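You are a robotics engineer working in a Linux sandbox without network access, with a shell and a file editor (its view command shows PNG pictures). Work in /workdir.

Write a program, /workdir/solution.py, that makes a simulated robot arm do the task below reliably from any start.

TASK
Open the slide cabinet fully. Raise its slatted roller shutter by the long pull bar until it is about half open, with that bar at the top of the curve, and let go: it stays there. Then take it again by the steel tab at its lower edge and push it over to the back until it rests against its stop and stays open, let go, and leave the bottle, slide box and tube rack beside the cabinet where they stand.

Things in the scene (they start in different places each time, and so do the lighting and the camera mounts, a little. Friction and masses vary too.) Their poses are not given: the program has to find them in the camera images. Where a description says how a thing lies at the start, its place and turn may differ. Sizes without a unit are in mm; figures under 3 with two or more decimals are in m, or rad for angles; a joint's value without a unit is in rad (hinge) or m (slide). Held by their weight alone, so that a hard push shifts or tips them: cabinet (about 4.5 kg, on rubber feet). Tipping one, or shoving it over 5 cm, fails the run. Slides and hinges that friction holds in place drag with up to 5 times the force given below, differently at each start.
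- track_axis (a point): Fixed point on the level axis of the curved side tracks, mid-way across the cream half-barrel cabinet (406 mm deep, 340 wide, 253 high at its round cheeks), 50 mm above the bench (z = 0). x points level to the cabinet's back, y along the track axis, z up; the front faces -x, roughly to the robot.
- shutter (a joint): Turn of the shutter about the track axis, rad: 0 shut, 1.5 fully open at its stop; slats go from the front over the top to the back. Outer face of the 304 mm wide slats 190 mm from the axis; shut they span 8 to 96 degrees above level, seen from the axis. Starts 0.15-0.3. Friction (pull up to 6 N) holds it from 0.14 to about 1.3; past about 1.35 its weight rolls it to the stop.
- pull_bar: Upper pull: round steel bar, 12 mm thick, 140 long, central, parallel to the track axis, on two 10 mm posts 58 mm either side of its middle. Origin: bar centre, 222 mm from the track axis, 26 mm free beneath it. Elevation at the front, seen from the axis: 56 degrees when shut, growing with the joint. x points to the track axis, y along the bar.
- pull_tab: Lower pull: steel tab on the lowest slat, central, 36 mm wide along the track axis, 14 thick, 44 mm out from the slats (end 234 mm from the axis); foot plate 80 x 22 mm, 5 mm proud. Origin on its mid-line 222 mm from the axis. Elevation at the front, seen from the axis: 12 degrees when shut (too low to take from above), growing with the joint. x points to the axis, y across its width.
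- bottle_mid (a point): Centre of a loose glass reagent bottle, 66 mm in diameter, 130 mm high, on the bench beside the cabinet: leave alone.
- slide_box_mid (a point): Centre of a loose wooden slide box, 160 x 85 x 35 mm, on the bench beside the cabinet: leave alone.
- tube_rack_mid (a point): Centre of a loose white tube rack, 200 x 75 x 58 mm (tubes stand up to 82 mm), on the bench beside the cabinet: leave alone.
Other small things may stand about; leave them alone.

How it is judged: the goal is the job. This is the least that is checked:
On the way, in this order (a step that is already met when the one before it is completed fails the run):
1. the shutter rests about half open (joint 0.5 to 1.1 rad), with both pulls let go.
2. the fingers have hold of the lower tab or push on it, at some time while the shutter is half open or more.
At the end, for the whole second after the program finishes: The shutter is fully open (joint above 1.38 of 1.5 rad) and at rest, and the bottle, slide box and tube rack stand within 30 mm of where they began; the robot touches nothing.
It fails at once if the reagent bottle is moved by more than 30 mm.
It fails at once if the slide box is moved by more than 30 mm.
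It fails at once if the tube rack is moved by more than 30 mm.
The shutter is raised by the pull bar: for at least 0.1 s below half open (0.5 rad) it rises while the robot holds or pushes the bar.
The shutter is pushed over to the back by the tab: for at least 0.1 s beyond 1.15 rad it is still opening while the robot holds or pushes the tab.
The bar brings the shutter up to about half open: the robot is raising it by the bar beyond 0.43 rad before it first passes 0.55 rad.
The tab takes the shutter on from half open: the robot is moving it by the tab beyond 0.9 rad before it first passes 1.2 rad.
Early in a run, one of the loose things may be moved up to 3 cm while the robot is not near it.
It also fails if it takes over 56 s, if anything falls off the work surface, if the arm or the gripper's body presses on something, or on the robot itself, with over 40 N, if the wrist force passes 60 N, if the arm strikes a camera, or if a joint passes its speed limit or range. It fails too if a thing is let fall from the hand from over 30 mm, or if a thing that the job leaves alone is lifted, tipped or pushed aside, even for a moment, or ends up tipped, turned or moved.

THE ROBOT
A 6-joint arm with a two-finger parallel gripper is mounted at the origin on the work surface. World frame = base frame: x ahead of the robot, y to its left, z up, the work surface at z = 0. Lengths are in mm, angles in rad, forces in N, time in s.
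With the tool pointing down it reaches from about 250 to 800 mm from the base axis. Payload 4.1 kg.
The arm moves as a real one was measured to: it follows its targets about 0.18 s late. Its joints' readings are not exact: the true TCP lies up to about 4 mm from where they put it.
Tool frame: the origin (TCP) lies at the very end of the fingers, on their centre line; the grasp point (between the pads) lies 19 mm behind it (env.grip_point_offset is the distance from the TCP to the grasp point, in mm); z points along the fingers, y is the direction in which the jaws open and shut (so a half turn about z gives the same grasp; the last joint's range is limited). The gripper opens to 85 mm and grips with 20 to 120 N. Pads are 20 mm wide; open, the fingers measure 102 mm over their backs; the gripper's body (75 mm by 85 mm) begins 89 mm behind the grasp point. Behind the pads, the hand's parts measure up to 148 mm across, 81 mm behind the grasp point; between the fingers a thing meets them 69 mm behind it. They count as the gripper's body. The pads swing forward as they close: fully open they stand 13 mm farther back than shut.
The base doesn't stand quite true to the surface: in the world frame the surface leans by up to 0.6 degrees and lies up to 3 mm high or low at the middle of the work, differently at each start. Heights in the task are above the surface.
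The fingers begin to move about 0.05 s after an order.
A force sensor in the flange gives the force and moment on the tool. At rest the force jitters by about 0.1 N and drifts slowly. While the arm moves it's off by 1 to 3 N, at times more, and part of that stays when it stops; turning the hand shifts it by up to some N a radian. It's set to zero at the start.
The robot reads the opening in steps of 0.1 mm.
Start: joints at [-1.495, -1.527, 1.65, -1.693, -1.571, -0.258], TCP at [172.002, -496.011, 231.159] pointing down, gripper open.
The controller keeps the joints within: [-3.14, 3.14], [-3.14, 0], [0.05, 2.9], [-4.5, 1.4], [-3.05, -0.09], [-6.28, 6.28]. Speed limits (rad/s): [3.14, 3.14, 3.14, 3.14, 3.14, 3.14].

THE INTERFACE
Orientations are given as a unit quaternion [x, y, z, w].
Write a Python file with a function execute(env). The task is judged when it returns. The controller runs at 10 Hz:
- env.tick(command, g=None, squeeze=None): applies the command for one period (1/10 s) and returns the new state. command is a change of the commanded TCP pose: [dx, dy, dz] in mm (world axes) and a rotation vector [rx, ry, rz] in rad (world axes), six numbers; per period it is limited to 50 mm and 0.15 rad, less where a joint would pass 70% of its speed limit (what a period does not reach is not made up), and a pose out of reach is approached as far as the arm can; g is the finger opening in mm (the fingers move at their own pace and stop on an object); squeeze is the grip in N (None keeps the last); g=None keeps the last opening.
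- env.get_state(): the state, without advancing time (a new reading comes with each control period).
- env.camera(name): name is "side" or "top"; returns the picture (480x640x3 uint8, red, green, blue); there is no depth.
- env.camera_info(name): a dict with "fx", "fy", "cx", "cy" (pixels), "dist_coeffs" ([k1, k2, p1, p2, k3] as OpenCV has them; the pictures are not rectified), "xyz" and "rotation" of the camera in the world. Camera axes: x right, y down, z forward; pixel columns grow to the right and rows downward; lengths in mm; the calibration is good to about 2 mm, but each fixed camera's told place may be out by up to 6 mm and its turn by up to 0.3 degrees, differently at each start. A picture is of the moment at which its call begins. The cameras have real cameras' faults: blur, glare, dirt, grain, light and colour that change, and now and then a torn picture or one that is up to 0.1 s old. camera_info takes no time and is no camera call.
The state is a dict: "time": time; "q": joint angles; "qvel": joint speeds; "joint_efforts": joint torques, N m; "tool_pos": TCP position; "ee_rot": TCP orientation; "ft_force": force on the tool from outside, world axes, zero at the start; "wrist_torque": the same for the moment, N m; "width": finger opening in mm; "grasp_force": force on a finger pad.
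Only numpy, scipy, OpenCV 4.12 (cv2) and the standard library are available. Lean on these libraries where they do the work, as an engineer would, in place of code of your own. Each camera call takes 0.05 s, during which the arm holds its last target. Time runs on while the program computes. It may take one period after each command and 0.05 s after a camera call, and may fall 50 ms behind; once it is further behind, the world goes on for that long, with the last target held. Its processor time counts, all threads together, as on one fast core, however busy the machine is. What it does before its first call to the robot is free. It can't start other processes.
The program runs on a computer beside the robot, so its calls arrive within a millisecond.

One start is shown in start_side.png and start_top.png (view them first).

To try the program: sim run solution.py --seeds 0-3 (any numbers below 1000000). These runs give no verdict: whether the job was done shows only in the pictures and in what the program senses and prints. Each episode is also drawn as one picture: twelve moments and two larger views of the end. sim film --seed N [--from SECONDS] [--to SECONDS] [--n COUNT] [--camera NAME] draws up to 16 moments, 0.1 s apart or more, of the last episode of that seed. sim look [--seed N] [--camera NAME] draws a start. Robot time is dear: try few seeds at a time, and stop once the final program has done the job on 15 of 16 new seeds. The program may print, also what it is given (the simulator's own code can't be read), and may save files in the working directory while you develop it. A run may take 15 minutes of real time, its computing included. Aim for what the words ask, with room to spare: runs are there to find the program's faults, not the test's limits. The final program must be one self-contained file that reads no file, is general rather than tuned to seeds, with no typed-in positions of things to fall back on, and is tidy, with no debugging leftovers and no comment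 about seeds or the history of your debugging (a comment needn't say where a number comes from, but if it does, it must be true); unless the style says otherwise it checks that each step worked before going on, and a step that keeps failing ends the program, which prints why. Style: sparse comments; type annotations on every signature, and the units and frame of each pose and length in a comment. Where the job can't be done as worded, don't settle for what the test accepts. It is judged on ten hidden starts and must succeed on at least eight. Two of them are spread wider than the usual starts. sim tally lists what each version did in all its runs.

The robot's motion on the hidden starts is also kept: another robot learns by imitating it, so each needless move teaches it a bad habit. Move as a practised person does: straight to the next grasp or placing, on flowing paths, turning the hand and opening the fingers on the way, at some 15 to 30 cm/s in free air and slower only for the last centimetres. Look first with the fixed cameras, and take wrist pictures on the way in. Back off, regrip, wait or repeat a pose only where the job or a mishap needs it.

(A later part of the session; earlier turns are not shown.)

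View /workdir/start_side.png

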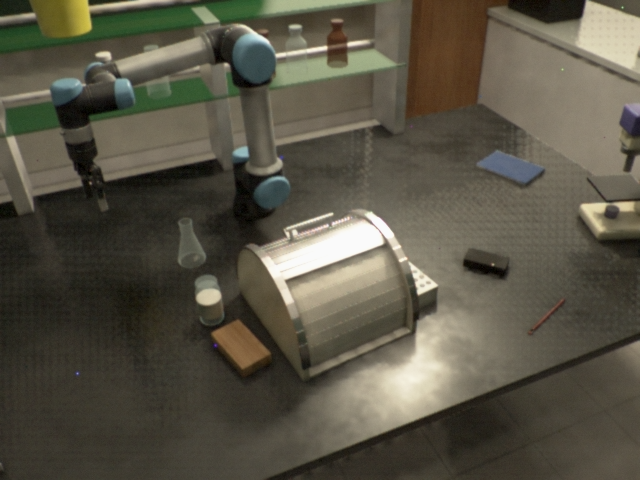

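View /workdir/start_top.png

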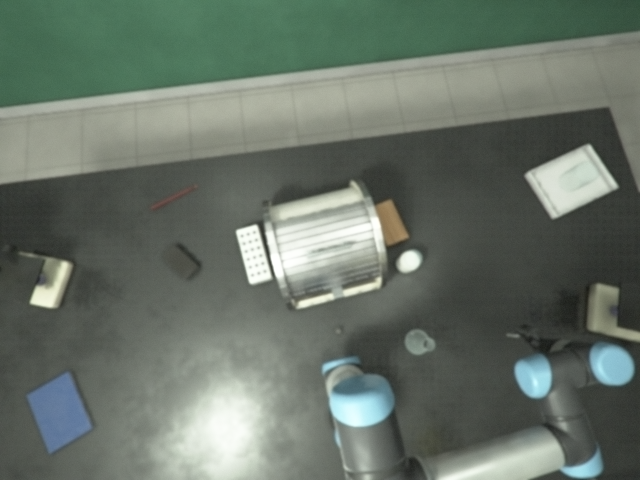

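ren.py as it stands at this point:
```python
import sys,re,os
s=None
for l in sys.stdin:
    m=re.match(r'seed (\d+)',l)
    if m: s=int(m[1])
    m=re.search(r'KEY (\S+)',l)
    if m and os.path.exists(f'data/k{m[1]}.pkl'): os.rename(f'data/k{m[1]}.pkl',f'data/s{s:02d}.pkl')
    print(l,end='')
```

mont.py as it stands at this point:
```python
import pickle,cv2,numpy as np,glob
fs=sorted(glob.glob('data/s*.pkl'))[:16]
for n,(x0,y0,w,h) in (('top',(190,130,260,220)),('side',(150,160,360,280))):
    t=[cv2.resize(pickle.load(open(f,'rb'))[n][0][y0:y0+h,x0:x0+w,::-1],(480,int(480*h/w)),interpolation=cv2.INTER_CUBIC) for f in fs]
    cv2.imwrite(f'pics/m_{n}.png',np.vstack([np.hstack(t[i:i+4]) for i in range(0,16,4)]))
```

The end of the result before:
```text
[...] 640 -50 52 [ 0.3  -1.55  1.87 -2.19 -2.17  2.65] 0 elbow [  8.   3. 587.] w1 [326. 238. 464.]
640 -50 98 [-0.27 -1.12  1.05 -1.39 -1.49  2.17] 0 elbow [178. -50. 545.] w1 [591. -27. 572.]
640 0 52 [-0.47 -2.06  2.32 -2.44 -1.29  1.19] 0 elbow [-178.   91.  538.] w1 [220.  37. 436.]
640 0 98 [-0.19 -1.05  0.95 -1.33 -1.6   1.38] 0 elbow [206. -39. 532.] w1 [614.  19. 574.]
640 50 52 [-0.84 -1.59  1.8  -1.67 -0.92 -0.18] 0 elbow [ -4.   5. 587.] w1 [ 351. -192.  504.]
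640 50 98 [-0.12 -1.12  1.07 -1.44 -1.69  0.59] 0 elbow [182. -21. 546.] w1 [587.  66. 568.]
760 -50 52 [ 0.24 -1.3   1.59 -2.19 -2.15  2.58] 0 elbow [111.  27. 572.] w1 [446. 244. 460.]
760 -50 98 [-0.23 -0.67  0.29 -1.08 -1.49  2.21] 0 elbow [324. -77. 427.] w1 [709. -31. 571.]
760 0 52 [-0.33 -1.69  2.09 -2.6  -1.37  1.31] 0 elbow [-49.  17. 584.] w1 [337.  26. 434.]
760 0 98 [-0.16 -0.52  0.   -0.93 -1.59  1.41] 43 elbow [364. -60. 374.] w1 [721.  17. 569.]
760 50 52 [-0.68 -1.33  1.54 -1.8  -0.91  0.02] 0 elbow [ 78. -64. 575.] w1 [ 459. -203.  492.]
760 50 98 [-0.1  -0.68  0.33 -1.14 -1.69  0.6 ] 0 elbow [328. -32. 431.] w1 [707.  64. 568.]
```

```bash
cd /workdir; cat > solution.py <<'E'
"""Open the slide cabinet's roller shutter: half way by its bar, the rest by its tab.

Lengths are in mm, angles in rad, forces in N and times in s, unless marked px.
World frame: the robot's base frame. Cabinet frame: origin on the track axis mid-way
across, x to the back, y along the axis, z up. An elevation is an angle about the track
axis, 0 level at the front and pi/2 at the top; a radius is a distance from that axis.
"""
from __future__ import annotations

from dataclasses import dataclass, replace
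from typing import Any, Iterator

import cv2
import numpy as np
from scipy.interpolate import BPoly
from scipy.optimize import least_squares
from scipy.spatial.transform import Rotation, Slerp

Array = np.ndarray
Pose = tuple[Array, Rotation]  # TCP position (mm) and orientation, world frame

# The cabinet's shape: mm in the cabinet frame, and elevations when shut in rad.
AXIS_HEIGHT = 50.0
CHEEK_RADIUS, CHEEK_SIDE = 203.0, 170.0
RIM_SIDES = (152.0, 173.0)
UNDERSIDE = -46.0
SLAT_RADIUS, SHELL_RADIUS = 190.0, 177.0
SLAT_SPAN = np.radians([8.0, 96.0])
PULL_RADIUS = 222.0

# Turns of the shutter, rad.
HALF_OPEN = 0.68
FULLY_OPEN = 1.5

PERIOD = 0.1  # s
LAG = 0.18  # s
GRIP_RADIUS = 206.0  # mm, of the TCP on a pull
CLEAR_RADIUS = 262.0  # mm, of the TCP passing over the pulls
FREE_SPEED, NEAR_SPEED, ARC_SPEED, CREEP_SPEED = 280.0, 60.0, 100.0, 15.0  # mm/s
ACCELERATION = 500.0  # mm/s^2
SQUEEZE = 25.0  # N
BUMP_FORCE, STOP_FORCE, JAM_FORCE = 12.0, 6.0, 45.0  # N
ATTEMPTS = 3

SHOULDER = np.array([0.0, 0.0, 162.5])  # mm, world
WRIST_TO_TCP = 308.0  # mm
WRIST_NEAREST, WRIST_FARTHEST = 285.0, 865.0  # mm, from the base axis and from the shoulder


class StepFailed(Exception):
    """A step did not have its effect; the message says what was sensed."""


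@dataclass(frozen=True)
class Pull:
    name: str
    elevation: float  # rad, with the shutter shut
    thickness: float  # mm, between the pads
    pad_overlap: float  # mm of flat face along the fingers
    opening: float  # mm, of the fingers on the way in and out


BAR = Pull("bar", np.radians(56.0), 12.0, 0.0, 60.0)
TAB = Pull("tab", np.radians(12.0), 14.0, 28.0, 48.0)


def polar(radius: Any, elevation: Any, side: Any = 0.0) -> Array:
    """Cabinet-frame points (mm) from radius (mm), elevation (rad) and y (mm)."""
    radius, elevation, side = np.broadcast_arrays(radius, elevation, side)
    return np.stack([-radius * np.cos(elevation), side, radius * np.sin(elevation)], -1)


@dataclass(frozen=True)
class Cabinet:
    origin: Array  # mm, world
    yaw: float  # rad, of its x axis about world z
    turn: float  # rad, of the shutter

    @property
    def axes(self) -> Array:
        return Rotation.from_euler("z", self.yaw).as_matrix()

    def to_world(self, points: Array) -> Array:
        return points @ self.axes.T + self.origin

    def to_local(self, points: Array) -> Array:
        return (points - self.origin) @ self.axes

    def elevation_of(self, point: Array) -> float:
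        """Elevation (rad) of a world point (mm)."""
        x, _, z = self.to_local(point)
        return float(np.arctan2(z, -x))


# ---------------------------------------------------------------- seeing

def body_edges(eye: Array, step: float) -> Array:
    """Edges of the fixed body as n x 2 x 3 short segments; all mm, cabinet frame."""
    r = CHEEK_RADIUS
    arc = np.linspace(0.0, np.pi, int(np.pi * r / step))
    lines = [polar(r, arc, s * y) for s in (-1, 1) for y in RIM_SIDES]
    for y in (-CHEEK_SIDE, CHEEK_SIDE):
        lines.append(line((-r, y, UNDERSIDE), (r, y, UNDERSIDE), step))
        lines += [line((x, y, UNDERSIDE), (x, y, 0.0), step) for x in (-r, r)]
    lines.append(across((r - 3.0, 0.0, UNDERSIDE), 150.0, step))
    lines.append(across((-r + 1.0, 0.0, 0.0), 150.0, step))

    # The barrel's outline lies where sight lines graze it.
    bearing, distance = np.arctan2(eye[2], -eye[0]), np.hypot(eye[0], eye[2])
    front = bearing - np.arccos(SLAT_RADIUS / distance)
    back = bearing + np.arccos(SHELL_RADIUS / distance)
    if front > 0.4:
        lines.append(across(polar(SLAT_RADIUS, front), 145.0, step))
    if back < np.pi:
        lines.append(across(polar(SHELL_RADIUS, back), 145.0, step))
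    return visible(lines, eye)


def shutter_edges(eye: Array, turn: float, step: float) -> Array:
    """The shutter's rear edge and both pulls, in the same form as body_edges."""
    lines = [across(polar(SLAT_RADIUS, SLAT_SPAN[1] + turn), 145.0, step)]
    bar = polar(PULL_RADIUS, BAR.elevation + turn)
    flank = np.cross(eye - bar, (0.0, 1.0, 0.0))
    flank *= 0.5 * BAR.thickness / np.linalg.norm(flank)
    lines += [across(bar + s * flank, 70.0, step) for s in (-1, 1)]
    tab = TAB.elevation + turn
    lines += [line(polar(200.0, tab, y), polar(234.0, tab, y), step / 2) for y in (-18.0, 18.0)]
    lines.append(across(polar(234.0, tab + 0.03), 18.0, step / 2))
    return visible(lines, eye)


def line(start: Any, end: Any, step: float) -> Array:
    length = np.linalg.norm(np.subtract(end, start))
    return np.linspace(start, end, max(2, round(length / step) + 1))


def across(middle: Any, half_length: float, step: float) -> Array:
    half = np.array([0.0, half_length, 0.0])
    return line(middle - half, middle + half, step)


def visible(lines: list[Array], eye: Array) -> Array:
    """Cut polylines into segments and keep those that barrel and cheeks do not hide."""
    segments = np.vstack([np.stack([points[:-1], points[1:]], 1) for points in lines])
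    middles = segments.mean(1)
    sight = (eye - middles) / np.linalg.norm(eye - middles, axis=1, keepdims=True)
    rays = middles[:, None] + sight[:, None] * np.geomspace(4.0, 450.0, 32)[:, None]
    radius, side = np.hypot(rays[..., 0], np.maximum(rays[..., 2], 0.0)), abs(rays[..., 1])
    barrel = np.where(rays[..., 0] < 50.0, SLAT_RADIUS, SHELL_RADIUS) - 2.0
    solid = np.where(side > RIM_SIDES[0] + 0.5, CHEEK_RADIUS - 1.5, barrel)
    return segments[~((side < CHEEK_SIDE - 0.5) & (radius < solid)).any(1)]


def sample(image: Array, pixels: Array) -> Array:
    return cv2.remap(image, pixels.astype(np.float32), None, cv2.INTER_LINEAR)


class View:
    """The brightness gradients of one fixed camera's rectified picture."""

    def __init__(self, env: Any, name: str, frames: int = 3) -> None:
        info = env.camera_info(name)
        matrix = np.array([[info["fx"], 0, info["cx"]], [0, info["fy"], info["cy"]], [0, 0, 1]])
        self.eye = np.asarray(info["xyz"], float)  # mm, world
        self.projection = Rotation.from_quat(info["rotation"]).as_matrix() @ matrix.T
        greys = [cv2.cvtColor(env.camera(name), cv2.COLOR_RGB2GRAY) for _ in range(frames)]
        grey = np.sort(greys, axis=0)[frames // 2].astype(np.float32)
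        grey = cv2.undistort(grey, matrix, np.asarray(info["dist_coeffs"], float))
        grey = cv2.GaussianBlur(np.sqrt(grey + 8.0), (0, 0), 0.8)
        self.gradient = np.dstack([cv2.Sobel(grey, cv2.CV_32F, 1, 0, scale=1 / 8),
                                   cv2.Sobel(grey, cv2.CV_32F, 0, 1, scale=1 / 8)])

    def project(self, points: Array) -> Array:
        """World points (mm) to px."""
        rays = (points - self.eye) @ self.projection
        return rays[..., :2] / rays[..., 2:]

    def trace(self, cabinet: Cabinet, segments: Array) -> tuple[Array, Array]:
        """Middles (px) and unit normals in the picture of cabinet-frame segments (mm)."""
        ends = self.project(cabinet.to_world(segments))
        normals = (ends[:, 1] - ends[:, 0])[:, ::-1] * (1, -1)
        return ends.mean(1), normals / np.linalg.norm(normals, axis=1, keepdims=True)

    def contrast(self, pixels: Array, normals: Array) -> Array:
        """From 0 to 1, how clearly edges with these normals show at m x n pixels."""
        gx, gy = np.moveaxis(sample(self.gradient, pixels), -1, 0)
        nx, ny = normals.T.astype(np.float32)
        clear = np.maximum(abs(gx * nx + gy * ny) - abs(gx * ny - gy * nx), 0.0)
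        return clear / (clear + 0.25)

    def body_score(self, cabinet: Cabinet, shifts: Array) -> Array:
        """Mean contrast along the body's edges for each shift (px) of the picture."""
        pixels, normals = self.trace(cabinet, body_edges(cabinet.to_local(self.eye), 18.0))
        return self.contrast(shifts[:, None] + pixels, normals).mean(1)

    def shutter_score(self, cabinet: Cabinet, shift: Array, turns: Array) -> Array:
        """Mean contrast along the shutter's edges for each of its turns (rad)."""
        eye = cabinet.to_local(self.eye)
        traces = (self.trace(cabinet, shutter_edges(eye, turn, 14.0)) for turn in turns)
        return np.array([self.contrast((p + shift)[None], n).mean() for p, n in traces])


def grid(xs: Array, ys: Array) -> Array:
    return np.stack(np.meshgrid(xs, ys), -1).reshape(-1, 2)


def search_bench(views: list[View]) -> Cabinet:
    """Slide the edge model over the bench within reach, matching edge directions."""
    places = grid(np.arange(420.0, 850.0, 14.0), np.arange(-420.0, 421.0, 14.0))  # mm, world
    places = np.c_[places, np.full(len(places), AXIS_HEIGHT)]
    yaws = np.radians(np.arange(-75.0, 76.0, 5.0))
    scores = np.zeros((len(yaws), len(places)))
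    for view in views:
        # Doubling the gradient's angle makes it blind to which side is brighter.
        gx, gy = cv2.split(view.gradient)
        field = np.dstack([gx * gx - gy * gy, 2 * gx * gy]) / (gx * gx + gy * gy + 0.015)[..., None]
        field = cv2.GaussianBlur(field, (0, 0), 1.8)
        centres = ((places - view.eye) @ view.projection).astype(np.float32)
        for row, yaw in zip(scores, yaws):
            model = Cabinet(places.mean(0), yaw, 0.22)
            eye = model.to_local(view.eye)
            segments = np.vstack([body_edges(eye, 36.0), shutter_edges(eye, model.turn, 36.0)])
            nx, ny = view.trace(model, segments)[1].T
            wanted = np.c_[nx * nx - ny * ny, 2 * nx * ny].astype(np.float32)
            spokes = (segments.mean(1) @ model.axes.T @ view.projection).astype(np.float32)
            u, v, w = (centres[:, None, i] + spokes[:, i] for i in range(3))
            seen = cv2.remap(field, u / w, v / w, cv2.INTER_NEAREST)
            row += seen.reshape(len(places), -1) @ wanted.ravel() / len(segments)
    best_yaw, best_place = np.unravel_index(scores.argmax(), scores.shape)
    return Cabinet(places[best_place], yaws[best_yaw], 0.22)


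def search_nearby(views: list[View], guess: Cabinet) -> tuple[Cabinet, Array]:
    """Best yaw near a guess, and the shift (px) in each of the two pictures."""
    shifts = grid(np.arange(-8.0, 9.0), np.arange(-8.0, 9.0))
    # Pairs of shifts that no move along the bench explains need a calibration error.
    probes = guess.origin + np.array([[0.0, 0.0, 100.0], [1.0, 0.0, 100.0], [0.0, 1.0, 100.0]])
    pixels = np.hstack([view.project(probes) for view in views])
    unexplained = np.linalg.svd(pixels[1:] - pixels[0])[2][2:].T
    mismatch = (shifts @ unexplained[:2])[:, None] + shifts @ unexplained[2:]
    penalty = 0.003 * (mismatch ** 2).sum(-1)
    found = []
    for yaw in guess.yaw + np.radians(np.arange(-5.0, 5.1, 1.0)):
        cabinet = replace(guess, yaw=yaw)
        first, second = (view.body_score(cabinet, shifts) for view in views)
        scores = first[:, None] + second - penalty
        pair = list(np.unravel_index(scores.argmax(), scores.shape))
        found.append((scores.max(), cabinet, shifts[pair]))
    return max(found, key=lambda entry: entry[0])[1:]


def refine(views: list[View], cabinet: Cabinet, shifts: Array) -> tuple[Cabinet, Array]:
    """Pull the model onto the nearest edges; the shifts (px) absorb calibration errors."""
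    along = np.arange(-2.5, 2.6, 0.25)  # px
    matches = []
    for view, shift in zip(views, shifts):
        eye = cabinet.to_local(view.eye)
        body, shutter = body_edges(eye, 12.0), shutter_edges(eye, cabinet.turn, 10.0)
        segments = np.vstack([body, shutter])
        pixels, normals = view.trace(cabinet, segments)
        candidates = pixels + shift + along[:, None, None] * normals
        contrast = view.contrast(candidates, normals)
        peaks = (contrast[1:-1] >= contrast[:-2]) & (contrast[1:-1] > contrast[2:])
        weights = contrast[1:-1] * peaks * np.exp(-0.5 * (along[1:-1, None] / 1.2) ** 2)
        targets = candidates[weights.argmax(0) + 1, np.arange(len(segments))]
        matches.append((body.mean(1), shutter.mean(1), targets,
                        normals * np.sqrt(0.5 * weights.max(0))[:, None]))

    def residuals(x: Array) -> Array:
        trial = Cabinet(x[:3], x[3], x[4])
        roll = Rotation.from_euler("y", trial.turn - cabinet.turn)
        terms = [[(x[2] - AXIS_HEIGHT) / 2.0, (x[4] - cabinet.turn) / 0.05],
                 x[5:7] / 1.8, x[7:9] / 1.3]
        for view, shift, (fixed, moving, seen, weighted) in zip(views, (x[5:7], x[7:9]), matches):
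            modelled = view.project(trial.to_world(np.vstack([fixed, roll.apply(moving)])))
            terms.append(((modelled + shift - seen) * weighted).sum(1))
        return np.concatenate(terms)

    start = np.r_[cabinet.origin, cabinet.yaw, cabinet.turn, shifts.ravel()]
    x = least_squares(residuals, start, method="lm", ftol=1e-3, x_scale="jac").x
    return Cabinet(x[:3], x[3], x[4]), x[5:].reshape(2, 2)


def locate(env: Any, turns: tuple[float, float]) -> tuple[Cabinet, Array]:
    """Find the cabinet, its shutter within turns (rad), and the side picture's shift (px)."""
    views = [View(env, "side"), View(env, "top")]
    cabinet, shifts = search_nearby(views, search_bench(views))
    trials = np.arange(*turns, 0.01)
    scores = sum(view.shutter_score(cabinet, s, trials) for view, s in zip(views, shifts))
    cabinet = replace(cabinet, turn=trials[scores.argmax()])
    for _ in range(3):
        cabinet, shifts = refine(views, cabinet, shifts)
    fit = sum(view.body_score(cabinet, s[None])[0] for view, s in zip(views, shifts))
    print(f"cabinet at {cabinet.origin.round()} mm, yaw {cabinet.yaw:.3f} rad, "
          f"shutter {cabinet.turn:.3f} rad, fit {fit:.2f}")
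    if fit < 0.45:
        raise StepFailed("the cabinet does not show clearly in the pictures")
    return cabinet, shifts[0]


def has_moved(env: Any, cabinet: Cabinet, shift: Array) -> bool:
    """Whether a fresh side picture shows the cabinet away from where it was found."""
    steps = grid(np.arange(-12.0, 12.1, 1.5), np.arange(-12.0, 12.1, 1.5))  # px
    scores = View(env, "side", frames=1).body_score(cabinet, shift + steps)
    return bool(scores.max() > 1.25 * scores[np.linalg.norm(steps, axis=1) < 2.5].max())


# ---------------------------------------------------------------- moving

def timed(distances: Array, limits: Array, end_speed: float = 0.0) -> Array:
    """Distance (mm) reached in each period, from rest, under speed limits (mm/s)."""
    squared = limits.astype(float) ** 2
    squared[0], squared[-1] = 0.0, end_speed ** 2
    gaps = abs(distances[:, None] - distances)
    speeds = np.sqrt((squared + 2 * ACCELERATION * gaps).min(1))
    times = np.r_[0.0, np.cumsum(2 * np.diff(distances) / (speeds[:-1] + speeds[1:]))]
    periods = int(np.ceil(times[-1] / PERIOD))
    return np.interp(np.linspace(0.0, times[-1], periods + 1)[1:], times, distances)


def hand_tilt(cabinet: Cabinet, radius: float, elevation: float) -> float:
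    """Elevation (rad) of the hand's own axis: radial, or as nearly so as the arm's reach allows."""
    tilts = elevation + np.linspace(-0.45, 0.45, 361)
    wrists = cabinet.to_world(polar(radius, elevation) + polar(WRIST_TO_TCP, tilts))
    cramped = np.maximum(WRIST_NEAREST - np.hypot(wrists[:, 0], wrists[:, 1]), 0.0)
    stretched = np.maximum(np.linalg.norm(wrists - SHOULDER, axis=1) - WRIST_FARTHEST, 0.0)
    return float(tilts[(cramped + stretched + 50.0 * abs(tilts - elevation)).argmin()])


def hand_rotation(cabinet: Cabinet, tilt: float) -> Rotation:
    """World orientation of the hand at a tilt (rad), its jaws opening along the track."""
    z, y = -polar(1.0, tilt), polar(1.0, tilt - np.pi / 2)
    return Rotation.from_matrix(cabinet.axes @ np.c_[np.cross(y, z), y, z])


class Arm:
    """Keeps the commanded TCP pose and the latest state."""

    def __init__(self, env: Any) -> None:
        self.env = env
        self.state = env.get_state()
        self.position = np.array(self.state["tool_pos"])  # mm, world
        self.rotation = Rotation.from_quat(self.state["ee_rot"])  # world
        self.tare = np.zeros(3)  # N, world

    @property
    def force(self) -> Array:
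        return self.state["ft_force"] - self.tare

    def step(self, pose: Pose, opening: float | None = None) -> None:
        position, rotation = pose
        command = np.r_[position - self.position, (rotation * self.rotation.inv()).as_rotvec()]
        self.state = self.env.tick(command, opening, SQUEEZE)
        self.position, self.rotation = position, rotation

    def hold(self, opening: float | None = None) -> None:
        self.step((self.position, self.rotation), opening)

    def curve(self, controls: list[Array], rotation: Rotation, slow_end: bool) -> Iterator[Pose]:
        """Poses on a Bezier curve (control points in mm, world), turning on the way."""
        bezier = BPoly(np.array([self.position, *controls])[:, None], [0.0, 1.0])
        points = bezier(np.linspace(0.0, 1.0, 200))
        distances = np.r_[0.0, np.cumsum(np.linalg.norm(np.diff(points, axis=0), axis=1))]
        near = slow_end & (distances > distances[-1] - 22.0)
        turning = Slerp([0.0, 1.0], Rotation.concatenate([self.rotation, rotation]))
        for distance in timed(distances, np.where(near, NEAR_SPEED, FREE_SPEED)):
            share = np.interp(distance, [20.0, max(distances[-1] - 30.0, 21.0)], [0.0, 1.0])
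            position = np.array([np.interp(distance, distances, axis) for axis in points.T])
            yield position, turning(share * share * (3.0 - 2.0 * share))

    def backed_off(self, distance: float) -> Array:
        """The world point (mm) a distance (mm) behind the TCP along the fingers."""
        return self.position - distance * self.rotation.apply([0.0, 0.0, 1.0])


def reach(arm: Arm, cabinet: Cabinet, shift: Array, pull: Pull) -> None:
    """Bring the open fingers astride a pull in one sweep over the cabinet."""
    elevation = pull.elevation + cabinet.turn
    tilt = hand_tilt(cabinet, GRIP_RADIUS + 25.0, elevation)
    goal = cabinet.to_world(polar(GRIP_RADIUS, elevation))
    outward = cabinet.axes @ polar(1.0, (tilt + elevation) / 2)
    span = np.linalg.norm(goal - arm.position)  # mm
    from_afar = span > 300.0
    if from_afar:
        over = arm.position + 0.25 * (goal - arm.position)
        over[2] = goal[2] + 130.0
        controls = [over, goal + 210.0 * outward, goal + 110.0 * outward, goal]
    else:
        controls = [arm.backed_off(60.0), arm.backed_off(95.0),
                    goal + 100.0 * outward, goal + 65.0 * outward, goal]

    unchecked = from_afar
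    for pose in arm.curve(controls, hand_rotation(cabinet, tilt), slow_end=True):
        arm.step(pose, pull.opening)
        if np.linalg.norm(arm.force) > BUMP_FORCE:
            raise StepFailed(f"the hand met something on its way to the {pull.name}")
        if unchecked and np.linalg.norm(goal - arm.position) < 110.0:
            unchecked = False
            if has_moved(arm.env, cabinet, shift):
                raise StepFailed("the cabinet has moved since it was found")


def pinch_width(pull: Pull, skew: float) -> float:
    """Opening (mm) at which pads skewed (rad) to a pull's faces just touch it."""
    return pull.thickness + pull.pad_overlap * abs(np.tan(skew))


def check_held(arm: Arm, pull: Pull) -> None:
    width = arm.state["width"]
    if not pull.thickness - 5.0 < width < pull.thickness + 18.0:
        raise StepFailed(f"the {pull.name} is not between the pads (opening {width:.1f} mm)")


def grip(arm: Arm, pull: Pull) -> None:
    arm.tare = np.array(arm.state["ft_force"])
    for _ in range(20):
        before = arm.state["width"]
        arm.hold(0.0)
        if arm.state["width"] < pull.opening - 10.0 and before - arm.state["width"] < 1.0:
            break
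    check_held(arm, pull)


def let_go(arm: Arm, pull: Pull) -> None:
    for _ in range(15):
        arm.hold(TAB.opening)
        if arm.state["width"] > pull.thickness + 14.0:
            return
    raise StepFailed(f"the fingers do not let go of the {pull.name}")


class Track:
    """Carries a held pull along the track, yielding to radial and sideways forces."""

    def __init__(self, arm: Arm, cabinet: Cabinet, pull: Pull) -> None:
        self.arm, self.cabinet, self.pull = arm, cabinet, pull
        self.elevation = cabinet.elevation_of(arm.position)  # rad, commanded
        self.offset = np.zeros(2)  # mm, radial and along the axis
        self.extra_tilt = (hand_tilt(cabinet, GRIP_RADIUS + 25.0, self.elevation)
                           - hand_tilt(cabinet, GRIP_RADIUS, self.elevation))  # rad

    @property
    def turn(self) -> float:
        """The shutter's turn (rad) as the arm's joints read it."""
        return self.cabinet.elevation_of(self.arm.state["tool_pos"]) - self.pull.elevation

    @property
    def loads(self) -> Array:
        """Force on the hand (N): outward, along the axis, and against opening."""
        elevation = self.turn + self.pull.elevation
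        directions = np.array([polar(1.0, elevation), (0, 1, 0), polar(1.0, elevation - np.pi / 2)])
        return directions @ self.cabinet.axes.T @ self.arm.force

    def step(self, elevation: float) -> None:
        strain = self.loads[:2]
        self.offset += np.clip(0.04 * (strain - np.clip(strain, -2.0, 2.0)), -0.8, 0.8)
        self.offset = np.clip(self.offset, (-8.0, -12.0), (12.0, 12.0))
        self.elevation = elevation
        self.extra_tilt *= 0.7
        tilt = hand_tilt(self.cabinet, GRIP_RADIUS, elevation) + self.extra_tilt
        point = polar(GRIP_RADIUS + self.offset[0], elevation, self.offset[1])
        self.arm.step((self.cabinet.to_world(point), hand_rotation(self.cabinet, tilt)))
        if np.linalg.norm(self.arm.force) > JAM_FORCE:
            raise StepFailed(f"the shutter jams at {self.turn:.2f} rad")
        check_held(self.arm, self.pull)

    def sweep(self, turn: float, end_speed: float = 0.0) -> None:
        """Move the shutter to a turn (rad), arriving at end_speed (mm/s)."""
        start = self.elevation
        distances = np.linspace(0.0, (self.pull.elevation + turn - start) * GRIP_RADIUS, 100)
        if distances[-1] > 1.0:
            for distance in timed(distances, np.full(100, ARC_SPEED), end_speed):
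                self.step(start + distance / GRIP_RADIUS)


# ---------------------------------------------------------------- the job

def raise_by_bar(arm: Arm, cabinet: Cabinet, shift: Array) -> Cabinet:
    reach(arm, cabinet, shift, BAR)
    grip(arm, BAR)
    track = Track(arm, cabinet, BAR)
    track.sweep(HALF_OPEN)
    track.step(track.elevation)
    let_go(arm, BAR)
    if abs(track.turn - HALF_OPEN) > 0.08:
        raise StepFailed(f"the bar only came to {track.turn:.2f} rad")
    return replace(cabinet, turn=track.turn)


def push_by_tab(arm: Arm, cabinet: Cabinet, shift: Array) -> None:
    reach(arm, cabinet, shift, TAB)
    grip(arm, TAB)
    track = Track(arm, cabinet, TAB)
    track.sweep(FULLY_OPEN - 0.06, CREEP_SPEED)
    drags = [track.loads[2]]  # N
    while len(drags) < 3 or drags[-1] < np.median(drags[-6:-1]) + STOP_FORCE:
        if track.turn > FULLY_OPEN + 0.09:
            raise StepFailed("the shutter's stop was not felt")
        track.step(track.elevation + CREEP_SPEED * PERIOD / GRIP_RADIUS)
        drags.append(track.loads[2])
    print(f"stop felt at {track.turn:.3f} rad")
    let_go(arm, TAB)


def withdraw(arm: Arm, distance: float) -> None:
    """Draw the open hand back along its fingers by a distance (mm)."""
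    for pose in arm.curve([arm.backed_off(distance)], arm.rotation, slow_end=False):
        arm.step(pose, TAB.opening)


def confirm_open(env: Any, cabinet: Cabinet, shift: Array) -> None:
    turns = np.arange(1.1, FULLY_OPEN + 0.06, 0.01)
    turn = turns[View(env, "side").shutter_score(cabinet, shift, turns).argmax()]
    print(f"shutter seen at {turn:.2f} rad")


def execute(env: Any) -> None:
    arm = Arm(env)
    cabinet, shift = locate(env, (0.1, 0.38))
    cabinet = raise_by_bar(arm, cabinet, shift)
    push_by_tab(arm, cabinet, shift)
    withdraw(arm, 80.0)
    confirm_open(env, cabinet, shift)
E
cat > off.py <<'E'
import pickle,glob,time,numpy as np,solution as S
class Env:
    def __init__(s,d): s.d=d;s.k=0
    def camera_info(s,n): return s.d[n+'_info']
    def camera(s,n): s.k+=1; return s.d[n][s.k%3]
for f in sorted(glob.glob('data/s*.pkl')):
    e=Env(pickle.load(open(f,'rb')));t=time.process_time();print(f[5:-4],end=' ');c,sh=S.locate(e,(.1,.38));t1=time.process_time()
    m=S.has_moved(e,c,sh);t2=time.process_time()
    print('      ',sh.round(1),round(t1-t,2),m,round(t2-t1,3),S.has_moved(e,S.replace(c,origin=c.origin+(8,12,0)),sh))
E
OMP_NUM_THREADS=1 python3 off.py | paste - -
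cat > wrap.py <<'E'
# builds dev.py = solution + state/picture logging
src=open('solution.py').read().replace('def execute(env: Any)','def _execute(env: Any)')
open('dev.py','w').write(src+'''
import pickle
class _Log:
    def __init__(s,e): s.e=e;s.L=[];s.d={'side':[],'top':[]}
    def __getattr__(s,k): return getattr(s.e,k)
    def camera(s,n):
        im=s.e.camera(n);s.d[n].append(im);return im
    def tick(s,c,g=None,q=None):
        st=s.e.tick(c,g,q);s.L.append(dict(st,cmd=np.array(c),g=g));return st
def execute(env):
    e=_Log(env)
    try: _execute(e)
    finally:
        for n in('side','top'): e.d[n+'_info']=env.camera_info(n)
        e.d['log']=e.L;k='%.3f'%e.d['side_info']['xyz'][0]
        pickle.dump(e.d,open(f'data/k{k}.pkl','wb'));print('KEY',k)
''')
E
```

```text
s00 cabinet at [637. -96.  51.] mm, yaw 0.017 rad, shutter 0.286 rad, fit 1.16	       [ 0.  -2.1] 0.52 False 0.017 True
s01 cabinet at [655. 163.  49.] mm, yaw 0.663 rad, shutter 0.211 rad, fit 1.00	       [-0.8  0.8] 0.48 False 0.019 True
s02 cabinet at [ 548. -138.   50.] mm, yaw -0.546 rad, shutter 0.250 rad, fit 1.22	       [1.2 3.6] 0.53 False 0.013 True
s03 cabinet at [ 594. -133.   50.] mm, yaw -0.411 rad, shutter 0.161 rad, fit 1.22	       [1.9 2.6] 0.5 False 0.014 True
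s04 cabinet at [636.   0.  52.] mm, yaw -0.291 rad, shutter 0.263 rad, fit 1.09	       [-0.2 -0.7] 0.51 False 0.016 True
s05 cabinet at [667. -17.  51.] mm, yaw -0.268 rad, shutter 0.178 rad, fit 1.10	       [0.2 0.4] 0.47 False 0.014 True
s06 cabinet at [678. -61.  52.] mm, yaw 0.004 rad, shutter 0.311 rad, fit 1.12	       [1.2 2.1] 0.49 False 0.016 True
s07 cabinet at [635. 229.  53.] mm, yaw -0.254 rad, shutter 0.193 rad, fit 1.03	       [ 1.5 -0.4] 0.5 False 0.016 True
s08 cabinet at [595. 174.  52.] mm, yaw 0.574 rad, shutter 0.291 rad, fit 1.14	       [-0.7 -0.4] 0.51 False 0.023 True
s09 cabinet at [708.  50.  49.] mm, yaw 0.761 rad, shutter 0.268 rad, fit 0.95	       [-0.1 -1.5] 0.96 False 0.029 False
s10 cabinet at [ 640. -128.   52.] mm, yaw -0.485 rad, shutter 0.248 rad, fit 0.98	       [ 1.1 -0.5] 0.62 False 0.015 True
s11 cabinet at [619.  12.  50.] mm, yaw 0.079 rad, shutter 0.179 rad, fit 0.82	       [0.2 0.7] 0.55 False 0.013 True
s12 cabinet at [660. 240.  52.] mm, yaw 0.191 rad, shutter 0.199 rad, fit 1.18	       [-1.4  0.1] 0.55 False 0.018 True
s13 cabinet at [656. 221.  51.] mm, yaw -0.319 rad, shutter 0.179 rad, fit 0.99	       [-1.1 -2.2] 0.53 False 0.014 True
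s14 cabinet at [ 675. -155.   52.] mm, yaw -0.184 rad, shutter 0.244 rad, fit 0.93	       [-1.6  2. ] 0.59 False 0.016 True
s15 cabinet at [618. 203.  49.] mm, yaw -0.291 rad, shutter 0.234 rad, fit 1.10	       [1.2 0.6] 0.6 False 0.022 True
```

```bash
cd /workdir; cat > lg.py <<'E'
import pickle,sys,numpy as np
from scipy.spatial.transform import Rotation as R
np.set_printoptions(linewidth=200,suppress=True,precision=1)
d=pickle.load(open(f'data/s{int(sys.argv[1]):02d}.pkl','rb'));t0=float(sys.argv[2]) if len(sys.argv)>2 else 0;t1=float(sys.argv[3]) if len(sys.argv)>3 else 99
for s in d['log']:
    if t0<=s['time']<=t1:
        M=R.from_quat(s['ee_rot']).as_matrix();f=s['ft_force']@M
        print('%5.2f'%s['time'],'p %6.1f %6.1f %6.1f'%tuple(s['tool_pos']),'v%4.0f'%(10*np.linalg.norm(s['cmd'][:3])),'tilt %5.1f'%np.degrees(np.arccos(-M[2,2])),'F lat %5.1f drag %5.1f out %5.1f'%(f[0],f[1],-f[2]),'w %5.1f gf %4.1f'%(s['width'],s['grasp_force']),s['g'])
E
python3 wrap.py; sim run dev.py --seeds 0 | python3 ren.py; python3 lg.py 0
```

```text
seed 0: ran (13.37 s, 0.17 s of it while the program computed)
  peaks (forces smoothed over 0.04 s; joint_speed as a share of its limit): {'wrist_N': 18.07, 'joint_speed': 0.67}
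  printed:
    cabinet at [637. -96.  51.] mm, yaw 0.017 rad, shutter 0.286 rad, fit 1.16
    stop felt at 1.516 rad
    shutter seen at 1.50 rad
    KEY 1766.753
seed 0 drawn, picture: /workdir/pics/film_17_0.png
1 run
 0.57 p  172.1 -495.9  231.3 v  31 tilt   0.0 F lat  -0.3 drag   0.2 out  -0.9 w  79.5 gf  0.0 60.0
 0.68 p  172.9 -495.0  232.5 v  65 tilt   0.0 F lat  -0.3 drag   0.8 out  -0.3 w  64.5 gf  0.0 60.0
 0.78 p  175.2 -492.8  235.5 v 118 tilt   0.0 F lat  -0.6 drag   1.5 out  -0.2 w  60.0 gf  0.0 60.0
 0.88 p  179.6 -488.4  241.3 v 166 tilt   0.0 F lat   0.1 drag   0.8 out  -1.0 w  60.0 gf  0.0 60.0
 0.97 p  186.5 -481.3  249.9 v 214 tilt   0.0 F lat   0.0 drag   1.7 out  -1.1 w  60.0 gf  0.0 60.0
 1.07 p  196.2 -471.3  260.8 v 259 tilt   0.1 F lat  -0.9 drag   0.7 out  -0.3 w  60.0 gf  0.0 60.0
 1.18 p  208.7 -458.2  273.7 v 273 tilt   0.4 F lat   1.1 drag   0.6 out  -0.3 w  60.0 gf  0.0 60.0
 1.27 p  223.2 -442.7  287.3 v 273 tilt   0.8 F lat  -0.0 drag   1.1 out   0.2 w  60.0 gf  0.0 60.0
 1.38 p  238.7 -425.7  300.4 v 273 tilt   1.3 F lat  -1.5 drag  -0.1 out  -1.7 w  60.0 gf  0.0 60.0
 1.48 p  254.8 -407.7  312.6 v 273 tilt   2.0 F lat  -0.3 drag  -0.0 out   0.2 w  60.0 gf  0.0 60.0
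 1.57 p  271.3 -389.3  323.9 v 273 tilt   2.8 F lat  -0.5 drag   0.4 out   0.1 w  60.0 gf  0.0 60.0
 1.68 p  288.0 -370.4  334.2 v 273 tilt   3.6 F lat   0.8 drag   0.4 out   0.1 w  60.0 gf  0.0 60.0
 1.77 p  304.9 -351.2  343.5 v 273 tilt   4.6 F lat  -1.2 drag  -0.3 out  -0.4 w  60.0 gf  0.0 60.0
 1.88 p  322.0 -331.8  351.9 v 273 tilt   5.7 F lat   0.6 drag  -1.1 out   0.1 w  60.0 gf  0.0 60.0
 1.98 p  339.4 -312.1  359.2 v 273 tilt   6.8 F lat   1.4 drag  -0.7 out   0.3 w  60.0 gf  0.0 60.0
 2.08 p  357.0 -292.3  365.7 v 273 tilt   7.9 F lat   0.6 drag  -0.7 out   0.1 w  60.0 gf  0.0 60.0
 2.17 p  374.7 -272.4  371.0 v 273 tilt   9.0 F lat   0.2 drag   0.2 out   0.6 w  60.0 gf  0.0 60.0
 2.27 p  392.7 -252.4  375.1 v 273 tilt  10.2 F lat  -0.1 drag  -2.4 out   1.0 w  60.0 gf  0.0 60.0
 2.38 p  410.9 -232.5  378.0 v 273 tilt  11.3 F lat   0.9 drag  -0.1 out   0.8 w  60.0 gf  0.0 60.0
 2.48 p  429.3 -212.5  379.3 v 273 tilt  12.3 F lat   0.2 drag  -0.9 out   0.5 w  60.0 gf  0.0 60.0
 2.58 p  447.9 -192.9  378.8 v 273 tilt  13.4 F lat   1.2 drag  -1.4 out   1.5 w  60.0 gf  0.0 60.0
 2.67 p  466.7 -173.6  376.0 v 273 tilt  14.3 F lat   0.2 drag  -2.5 out   0.2 w  60.0 gf  0.0 60.0
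 2.77 p  485.5 -155.1  370.4 v 272 tilt  15.2 F lat  -0.2 drag  -2.9 out  -1.2 w  60.0 gf  0.0 60.0
 2.88 p  504.0 -138.1  361.0 v 272 tilt  15.9 F lat   1.3 drag  -3.2 out   0.8 w  60.0 gf  0.0 60.0
 3.02 p  526.7 -118.6  342.5 v 253 tilt  16.7 F lat   2.0 drag  -3.2 out   2.6 w  60.0 gf  0.0 60.0
 3.12 p  538.6 -110.4  328.2 v 206 tilt  17.1 F lat   0.6 drag  -2.9 out   0.2 w  60.0 gf  0.0 60.0
 3.23 p  549.0 -104.5  311.3 v 159 tilt  17.3 F lat   2.1 drag  -3.2 out   1.2 w  60.0 gf  0.0 60.0
 3.33 p  556.8 -100.9  295.4 v 112 tilt  17.5 F lat   1.9 drag  -3.9 out  -0.5 w  60.0 gf  0.0 60.0
 3.42 p  562.2  -99.0  282.4 v  68 tilt  17.5 F lat   1.0 drag  -2.5 out   0.6 w  60.0 gf  0.0 60.0
 3.52 p  565.8  -98.2  272.9 v  58 tilt  17.6 F lat   0.5 drag  -3.2 out  -0.5 w  60.0 gf  0.0 60.0
 3.62 p  568.3  -97.7  265.8 v  58 tilt  17.6 F lat   1.5 drag  -2.1 out  -0.6 w  60.0 gf  0.0 60.0
 3.73 p  570.4  -97.6  259.7 v  56 tilt  17.6 F lat   1.0 drag  -2.1 out   0.6 w  60.0 gf  0.0 60.0
 3.83 p  572.1  -97.4  254.3 v  24 tilt  17.6 F lat   1.2 drag  -3.5 out   0.4 w  60.0 gf  0.0 60.0
 3.92 p  573.3  -97.4  250.4 v   0 tilt  17.6 F lat   0.5 drag  -2.4 out   0.1 w  54.1 gf  0.0 0.0
 4.03 p  573.9  -97.4  248.6 v   0 tilt  17.6 F lat   0.2 drag  -2.6 out   0.7 w  39.1 gf  0.0 0.0
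 4.12 p  574.1  -97.4  248.0 v   0 tilt  17.6 F lat   0.7 drag  -2.8 out   0.7 w  24.1 gf  0.0 0.0
 4.22 p  574.0  -97.4  247.7 v   0 tilt  17.6 F lat  -0.4 drag   0.1 out  10.7 w   9.6 gf 27.3 0.0
 4.33 p  574.0  -97.4  247.8 v   0 tilt  17.6 F lat  -0.3 drag   1.2 out   5.8 w   9.6 gf 27.5 0.0
 4.42 p  574.1  -97.4  247.8 v  21 tilt  17.5 F lat  -0.4 drag   3.6 out   7.2 w   9.6 gf 27.6 None
 4.53 p  575.1  -97.4  248.1 v  63 tilt  17.1 F lat  -0.4 drag   4.5 out   6.0 w   9.6 gf 27.5 None
 4.62 p  578.8  -97.3  249.2 v  91 tilt  16.0 F lat   0.3 drag   4.9 out   4.3 w   9.6 gf 27.4 None
 4.72 p  585.3  -97.3  251.1 v  92 tilt  14.1 F lat  -1.0 drag   4.7 out   3.5 w   9.6 gf 27.3 None
 4.83 p  593.5  -97.1  253.1 v  92 tilt  11.9 F lat  -1.4 drag   4.4 out   2.4 w   9.6 gf 27.3 None
 4.92 p  602.3  -97.0  254.9 v  92 tilt   9.4 F lat  -2.0 drag   3.8 out   3.6 w   9.6 gf 27.3 None
 5.03 p  611.4  -96.8  256.4 v  92 tilt   6.9 F lat  -1.3 drag   3.8 out   2.9 w   9.6 gf 27.3 None
 5.12 p  620.6  -96.6  257.4 v  92 tilt   4.4 F lat  -1.1 drag   5.7 out   2.3 w   9.6 gf 27.3 None
 5.22 p  629.9  -96.4  258.0 v  92 tilt   1.8 F lat  -0.3 drag   2.5 out   3.2 w   9.6 gf 27.4 None
 5.33 p  639.0  -96.3  258.2 v  63 tilt   0.7 F lat  -1.6 drag   3.5 out   2.5 w   9.6 gf 27.4 None
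 5.42 p  646.6  -96.1  258.1 v  21 tilt   2.7 F lat  -0.9 drag   2.8 out   5.6 w   9.6 gf 27.6 None
 5.53 p  651.3  -96.0  257.8 v   1 tilt   4.0 F lat   0.3 drag   2.3 out   7.7 w   9.6 gf 27.7 None
 5.62 p  653.3  -95.9  257.6 v   0 tilt   4.6 F lat   0.4 drag  -2.0 out  -0.7 w  15.5 gf  0.0 48.0
 5.72 p  654.1  -95.9  257.2 v   0 tilt   4.8 F lat   1.4 drag  -2.8 out  -0.1 w  30.5 gf  0.0 48.0
 5.83 p  654.3  -95.8  257.3 v  25 tilt   4.9 F lat   1.1 drag  -2.4 out  -0.5 w  45.5 gf  0.0 48.0
 5.92 p  654.5  -95.8  258.8 v  74 tilt   5.0 F lat   1.1 drag  -3.0 out  -0.2 w  48.0 gf  0.0 48.0
 6.03 p  654.8  -95.8  263.4 v 124 tilt   5.0 F lat   0.2 drag  -2.4 out  -0.6 w  48.0 gf  0.0 48.0
 6.12 p  655.0  -95.9  272.4 v 172 tilt   4.9 F lat   0.6 drag  -2.9 out  -1.1 w  48.0 gf  0.0 48.0
 6.22 p  652.5  -96.0  285.2 v 218 tilt   4.3 F lat   2.4 drag  -3.1 out  -0.5 w  48.0 gf  0.0 48.0
 6.33 p  642.8  -96.5  298.8 v 268 tilt   2.4 F lat   1.6 drag  -3.3 out   1.9 w  48.0 gf  0.0 48.0
 6.42 p  624.6  -97.5  308.5 v 279 tilt   1.5 F lat   0.8 drag  -2.5 out  -0.3 w  48.0 gf  0.0 48.0
 6.53 p  601.4  -98.7  312.1 v 279 tilt   7.1 F lat   2.9 drag  -2.4 out   0.9 w  48.0 gf  0.0 48.0
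 6.62 p  575.8  -99.9  309.8 v 279 tilt  13.9 F lat   0.9 drag  -2.8 out   1.9 w  48.0 gf  0.0 48.0
 6.72 p  549.4 -100.7  302.6 v 271 tilt  21.1 F lat   1.3 drag  -4.5 out   2.1 w  48.0 gf  0.0 48.0
 6.83 p  524.4 -101.0  291.2 v 225 tilt  27.8 F lat   1.6 drag  -4.0 out   1.3 w  48.0 gf  0.0 48.0
 6.92 p  505.2 -100.7  276.0 v 174 tilt  32.8 F lat   0.3 drag  -1.3 out   3.9 w  48.0 gf  0.0 48.0
 7.03 p  495.1 -100.2  259.3 v 127 tilt  36.0 F lat   1.8 drag  -2.0 out   1.3 w  48.0 gf  0.0 48.0
 7.12 p  493.0  -99.7  245.1 v  78 tilt  37.5 F lat   0.2 drag  -2.9 out   2.5 w  48.0 gf  0.0 48.0
 7.22 p  494.7  -99.3  234.8 v  60 tilt  38.2 F lat   0.6 drag  -3.1 out   0.7 w  48.0 gf  0.0 48.0
 7.33 p  497.7  -99.1  227.7 v  60 tilt  38.4 F lat   0.9 drag  -3.7 out   0.6 w  48.0 gf  0.0 48.0
 7.42 p  501.1  -99.0  222.2 v  58 tilt  38.5 F lat   0.5 drag  -2.9 out   1.4 w  48.0 gf  0.0 48.0
 7.53 p  504.4  -98.8  217.4 v  26 tilt  38.5 F lat   0.3 drag  -3.8 out   0.7 w  48.0 gf  0.0 48.0
 7.62 p  506.9  -98.8  214.0 v   0 tilt  38.5 F lat   0.5 drag  -2.9 out   0.1 w  42.0 gf  0.0 0.0
 7.72 p  508.1  -98.7  212.4 v   0 tilt  38.5 F lat   0.4 drag  -3.1 out   0.7 w  27.1 gf  0.0 0.0
 7.83 p  508.3  -98.7  211.7 v   0 tilt  38.5 F lat  -1.9 drag   2.1 out  19.6 w  12.4 gf 27.0 0.0
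 7.92 p  508.7  -98.8  212.0 v   0 tilt  38.6 F lat  -2.2 drag   1.6 out  17.6 w  12.4 gf 28.2 0.0
 8.03 p  508.8  -98.8  212.1 v  25 tilt  38.5 F lat  -1.8 drag   2.1 out  16.8 w  12.4 gf 28.2 None
 8.12 p  509.6  -98.7  212.8 v  70 tilt  38.1 F lat  -0.6 drag   2.5 out   9.8 w  12.4 gf 27.4 None
 8.22 p  512.7  -98.7  215.3 v  97 tilt  36.8 F lat   0.2 drag   2.1 out   1.7 w  12.4 gf 26.5 None
 8.32 p  518.3  -98.7  219.4 v  97 tilt  34.8 F lat   2.5 drag   0.8 out  -4.6 w  12.4 gf 25.8 None
 8.43 p  525.5  -98.6  224.3 v  97 tilt  32.3 F lat   1.0 drag   0.6 out  -6.9 w  12.4 gf 25.6 None
 8.53 p  533.5  -98.5  229.2 v  97 tilt  29.7 F lat  -0.5 drag   1.5 out  -7.7 w  12.4 gf 25.6 None
 8.62 p  542.0  -98.4  233.9 v  97 tilt  27.1 F lat   2.1 drag   1.3 out  -6.6 w  12.4 gf 25.8 None
 8.72 p  550.9  -98.2  238.2 v  97 tilt  24.4 F lat   0.1 drag  -0.8 out  -3.7 w  12.4 gf 26.0 None
 8.82 p  559.9  -98.1  242.1 v  97 tilt  21.7 F lat  -0.4 drag   1.3 out  -4.1 w  12.4 gf 26.2 None
 8.93 p  569.1  -97.9  245.6 v  97 tilt  19.1 F lat   0.5 drag   1.0 out  -0.6 w  12.4 gf 26.3 None
 9.03 p  578.3  -97.8  248.7 v  97 tilt  16.4 F lat   0.8 drag   0.5 out  -0.4 w  12.4 gf 26.3 None
 9.12 p  587.7  -97.6  251.3 v  97 tilt  13.7 F lat   0.3 drag  -0.4 out  -0.7 w  12.4 gf 26.3 None
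 9.22 p  597.2  -97.4  253.5 v  97 tilt  11.0 F lat   0.6 drag   1.0 out  -2.7 w  12.4 gf 26.2 None
 9.32 p  606.8  -97.3  255.3 v  97 tilt   8.3 F lat  -0.1 drag  -0.9 out  -2.4 w  12.4 gf 26.2 None
 9.43 p  616.5  -97.1  256.5 v  97 tilt   5.6 F lat  -0.1 drag  -0.3 out  -0.6 w  12.4 gf 26.3 None
 9.53 p  626.2  -96.9  257.4 v  97 tilt   3.0 F lat  -0.3 drag  -0.6 out  -2.1 w  12.4 gf 26.3 None
 9.62 p  635.9  -96.7  257.8 v  83 tilt   0.3 F lat  -0.3 drag  -2.7 out  -0.4 w  12.4 gf 26.4 None
 9.72 p  644.7  -96.6  257.7 v  38 tilt   2.1 F lat   0.1 drag  -1.5 out   0.2 w  12.4 gf 26.7 None
 9.82 p  651.0  -96.4  257.5 v  15 tilt   3.8 F lat   0.5 drag  -2.5 out   3.1 w  12.4 gf 26.9 None
 9.93 p  654.5  -96.4  257.3 v  15 tilt   4.8 F lat   1.1 drag  -1.8 out   3.2 w  12.4 gf 26.8 None
10.03 p  656.6  -96.3  257.1 v  15 tilt   5.4 F lat   0.8 drag  -1.3 out   1.4 w  12.4 gf 26.8 None
10.12 p  658.4  -96.3  257.0 v  15 tilt   5.9 F lat   0.5 drag  -2.2 out   2.7 w  12.4 gf 26.8 None
10.22 p  659.9  -96.2  256.9 v  15 tilt   6.4 F lat   1.2 drag  -1.3 out   2.8 w  12.4 gf 26.8 None
10.32 p  661.5  -96.2  256.8 v  15 tilt   6.8 F lat   1.5 drag  -2.1 out   3.2 w  12.4 gf 26.8 None
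10.43 p  663.0  -96.2  256.6 v  15 tilt   7.2 F lat   1.3 drag  -2.2 out   3.1 w  12.4 gf 26.8 None
10.53 p  664.5  -96.1  256.4 v  15 tilt   7.6 F lat   1.4 drag  -1.7 out   3.0 w  12.4 gf 26.8 None
10.62 p  666.0  -96.1  256.2 v  15 tilt   8.1 F lat   1.6 drag  -2.2 out   3.4 w  12.4 gf 26.8 None
10.72 p  667.4  -96.1  256.0 v  15 tilt   8.5 F lat   1.7 drag  -2.0 out   3.6 w  12.4 gf 26.8 None
10.82 p  668.5  -96.1  255.9 v  15 tilt   8.9 F lat   1.4 drag   7.8 out   5.3 w  12.4 gf 27.2 None
10.93 p  669.6  -96.1  255.4 v   0 tilt   9.4 F lat   1.4 drag  -2.9 out  -1.1 w  18.5 gf  0.0 48.0
11.03 p  670.9  -95.9  255.0 v   0 tilt   9.6 F lat   0.9 drag  -2.5 out  -0.5 w  33.5 gf  0.0 48.0
11.12 p  671.2  -95.9  255.0 v  20 tilt   9.6 F lat   1.1 drag  -2.2 out  -1.0 w  47.3 gf  0.0 48.0
11.22 p  671.5  -95.9  256.2 v  59 tilt   9.7 F lat   0.8 drag  -2.4 out  -1.2 w  48.0 gf  0.0 48.0
11.32 p  672.1  -95.9  259.9 v  99 tilt   9.7 F lat   1.4 drag  -1.4 out  -1.7 w  48.0 gf  0.0 48.0
11.43 p  673.3  -95.9  267.1 v 138 tilt   9.7 F lat   2.1 drag  -3.0 out  -2.8 w  48.0 gf  0.0 48.0
11.53 p  675.2  -95.9  277.8 v 168 tilt   9.7 F lat   1.0 drag  -2.3 out  -2.0 w  48.0 gf  0.0 48.0
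11.62 p  677.7  -96.0  291.8 v 138 tilt   9.7 F lat   1.5 drag  -1.7 out   0.1 w  48.0 gf  0.0 48.0
11.72 p  680.1  -96.0  305.9 v  99 tilt   9.7 F lat   1.7 drag  -2.7 out   0.8 w  48.0 gf  0.0 48.0
11.82 p  682.0  -96.0  317.6 v  59 tilt   9.7 F lat   1.3 drag  -1.5 out   0.0 w  48.0 gf  0.0 48.0
11.93 p  683.2  -95.9  326.1 v  20 tilt   9.6 F lat   1.5 drag  -3.2 out   0.4 w  48.0 gf  0.0 48.0
```

View /workdir/pics/film_17_0.png

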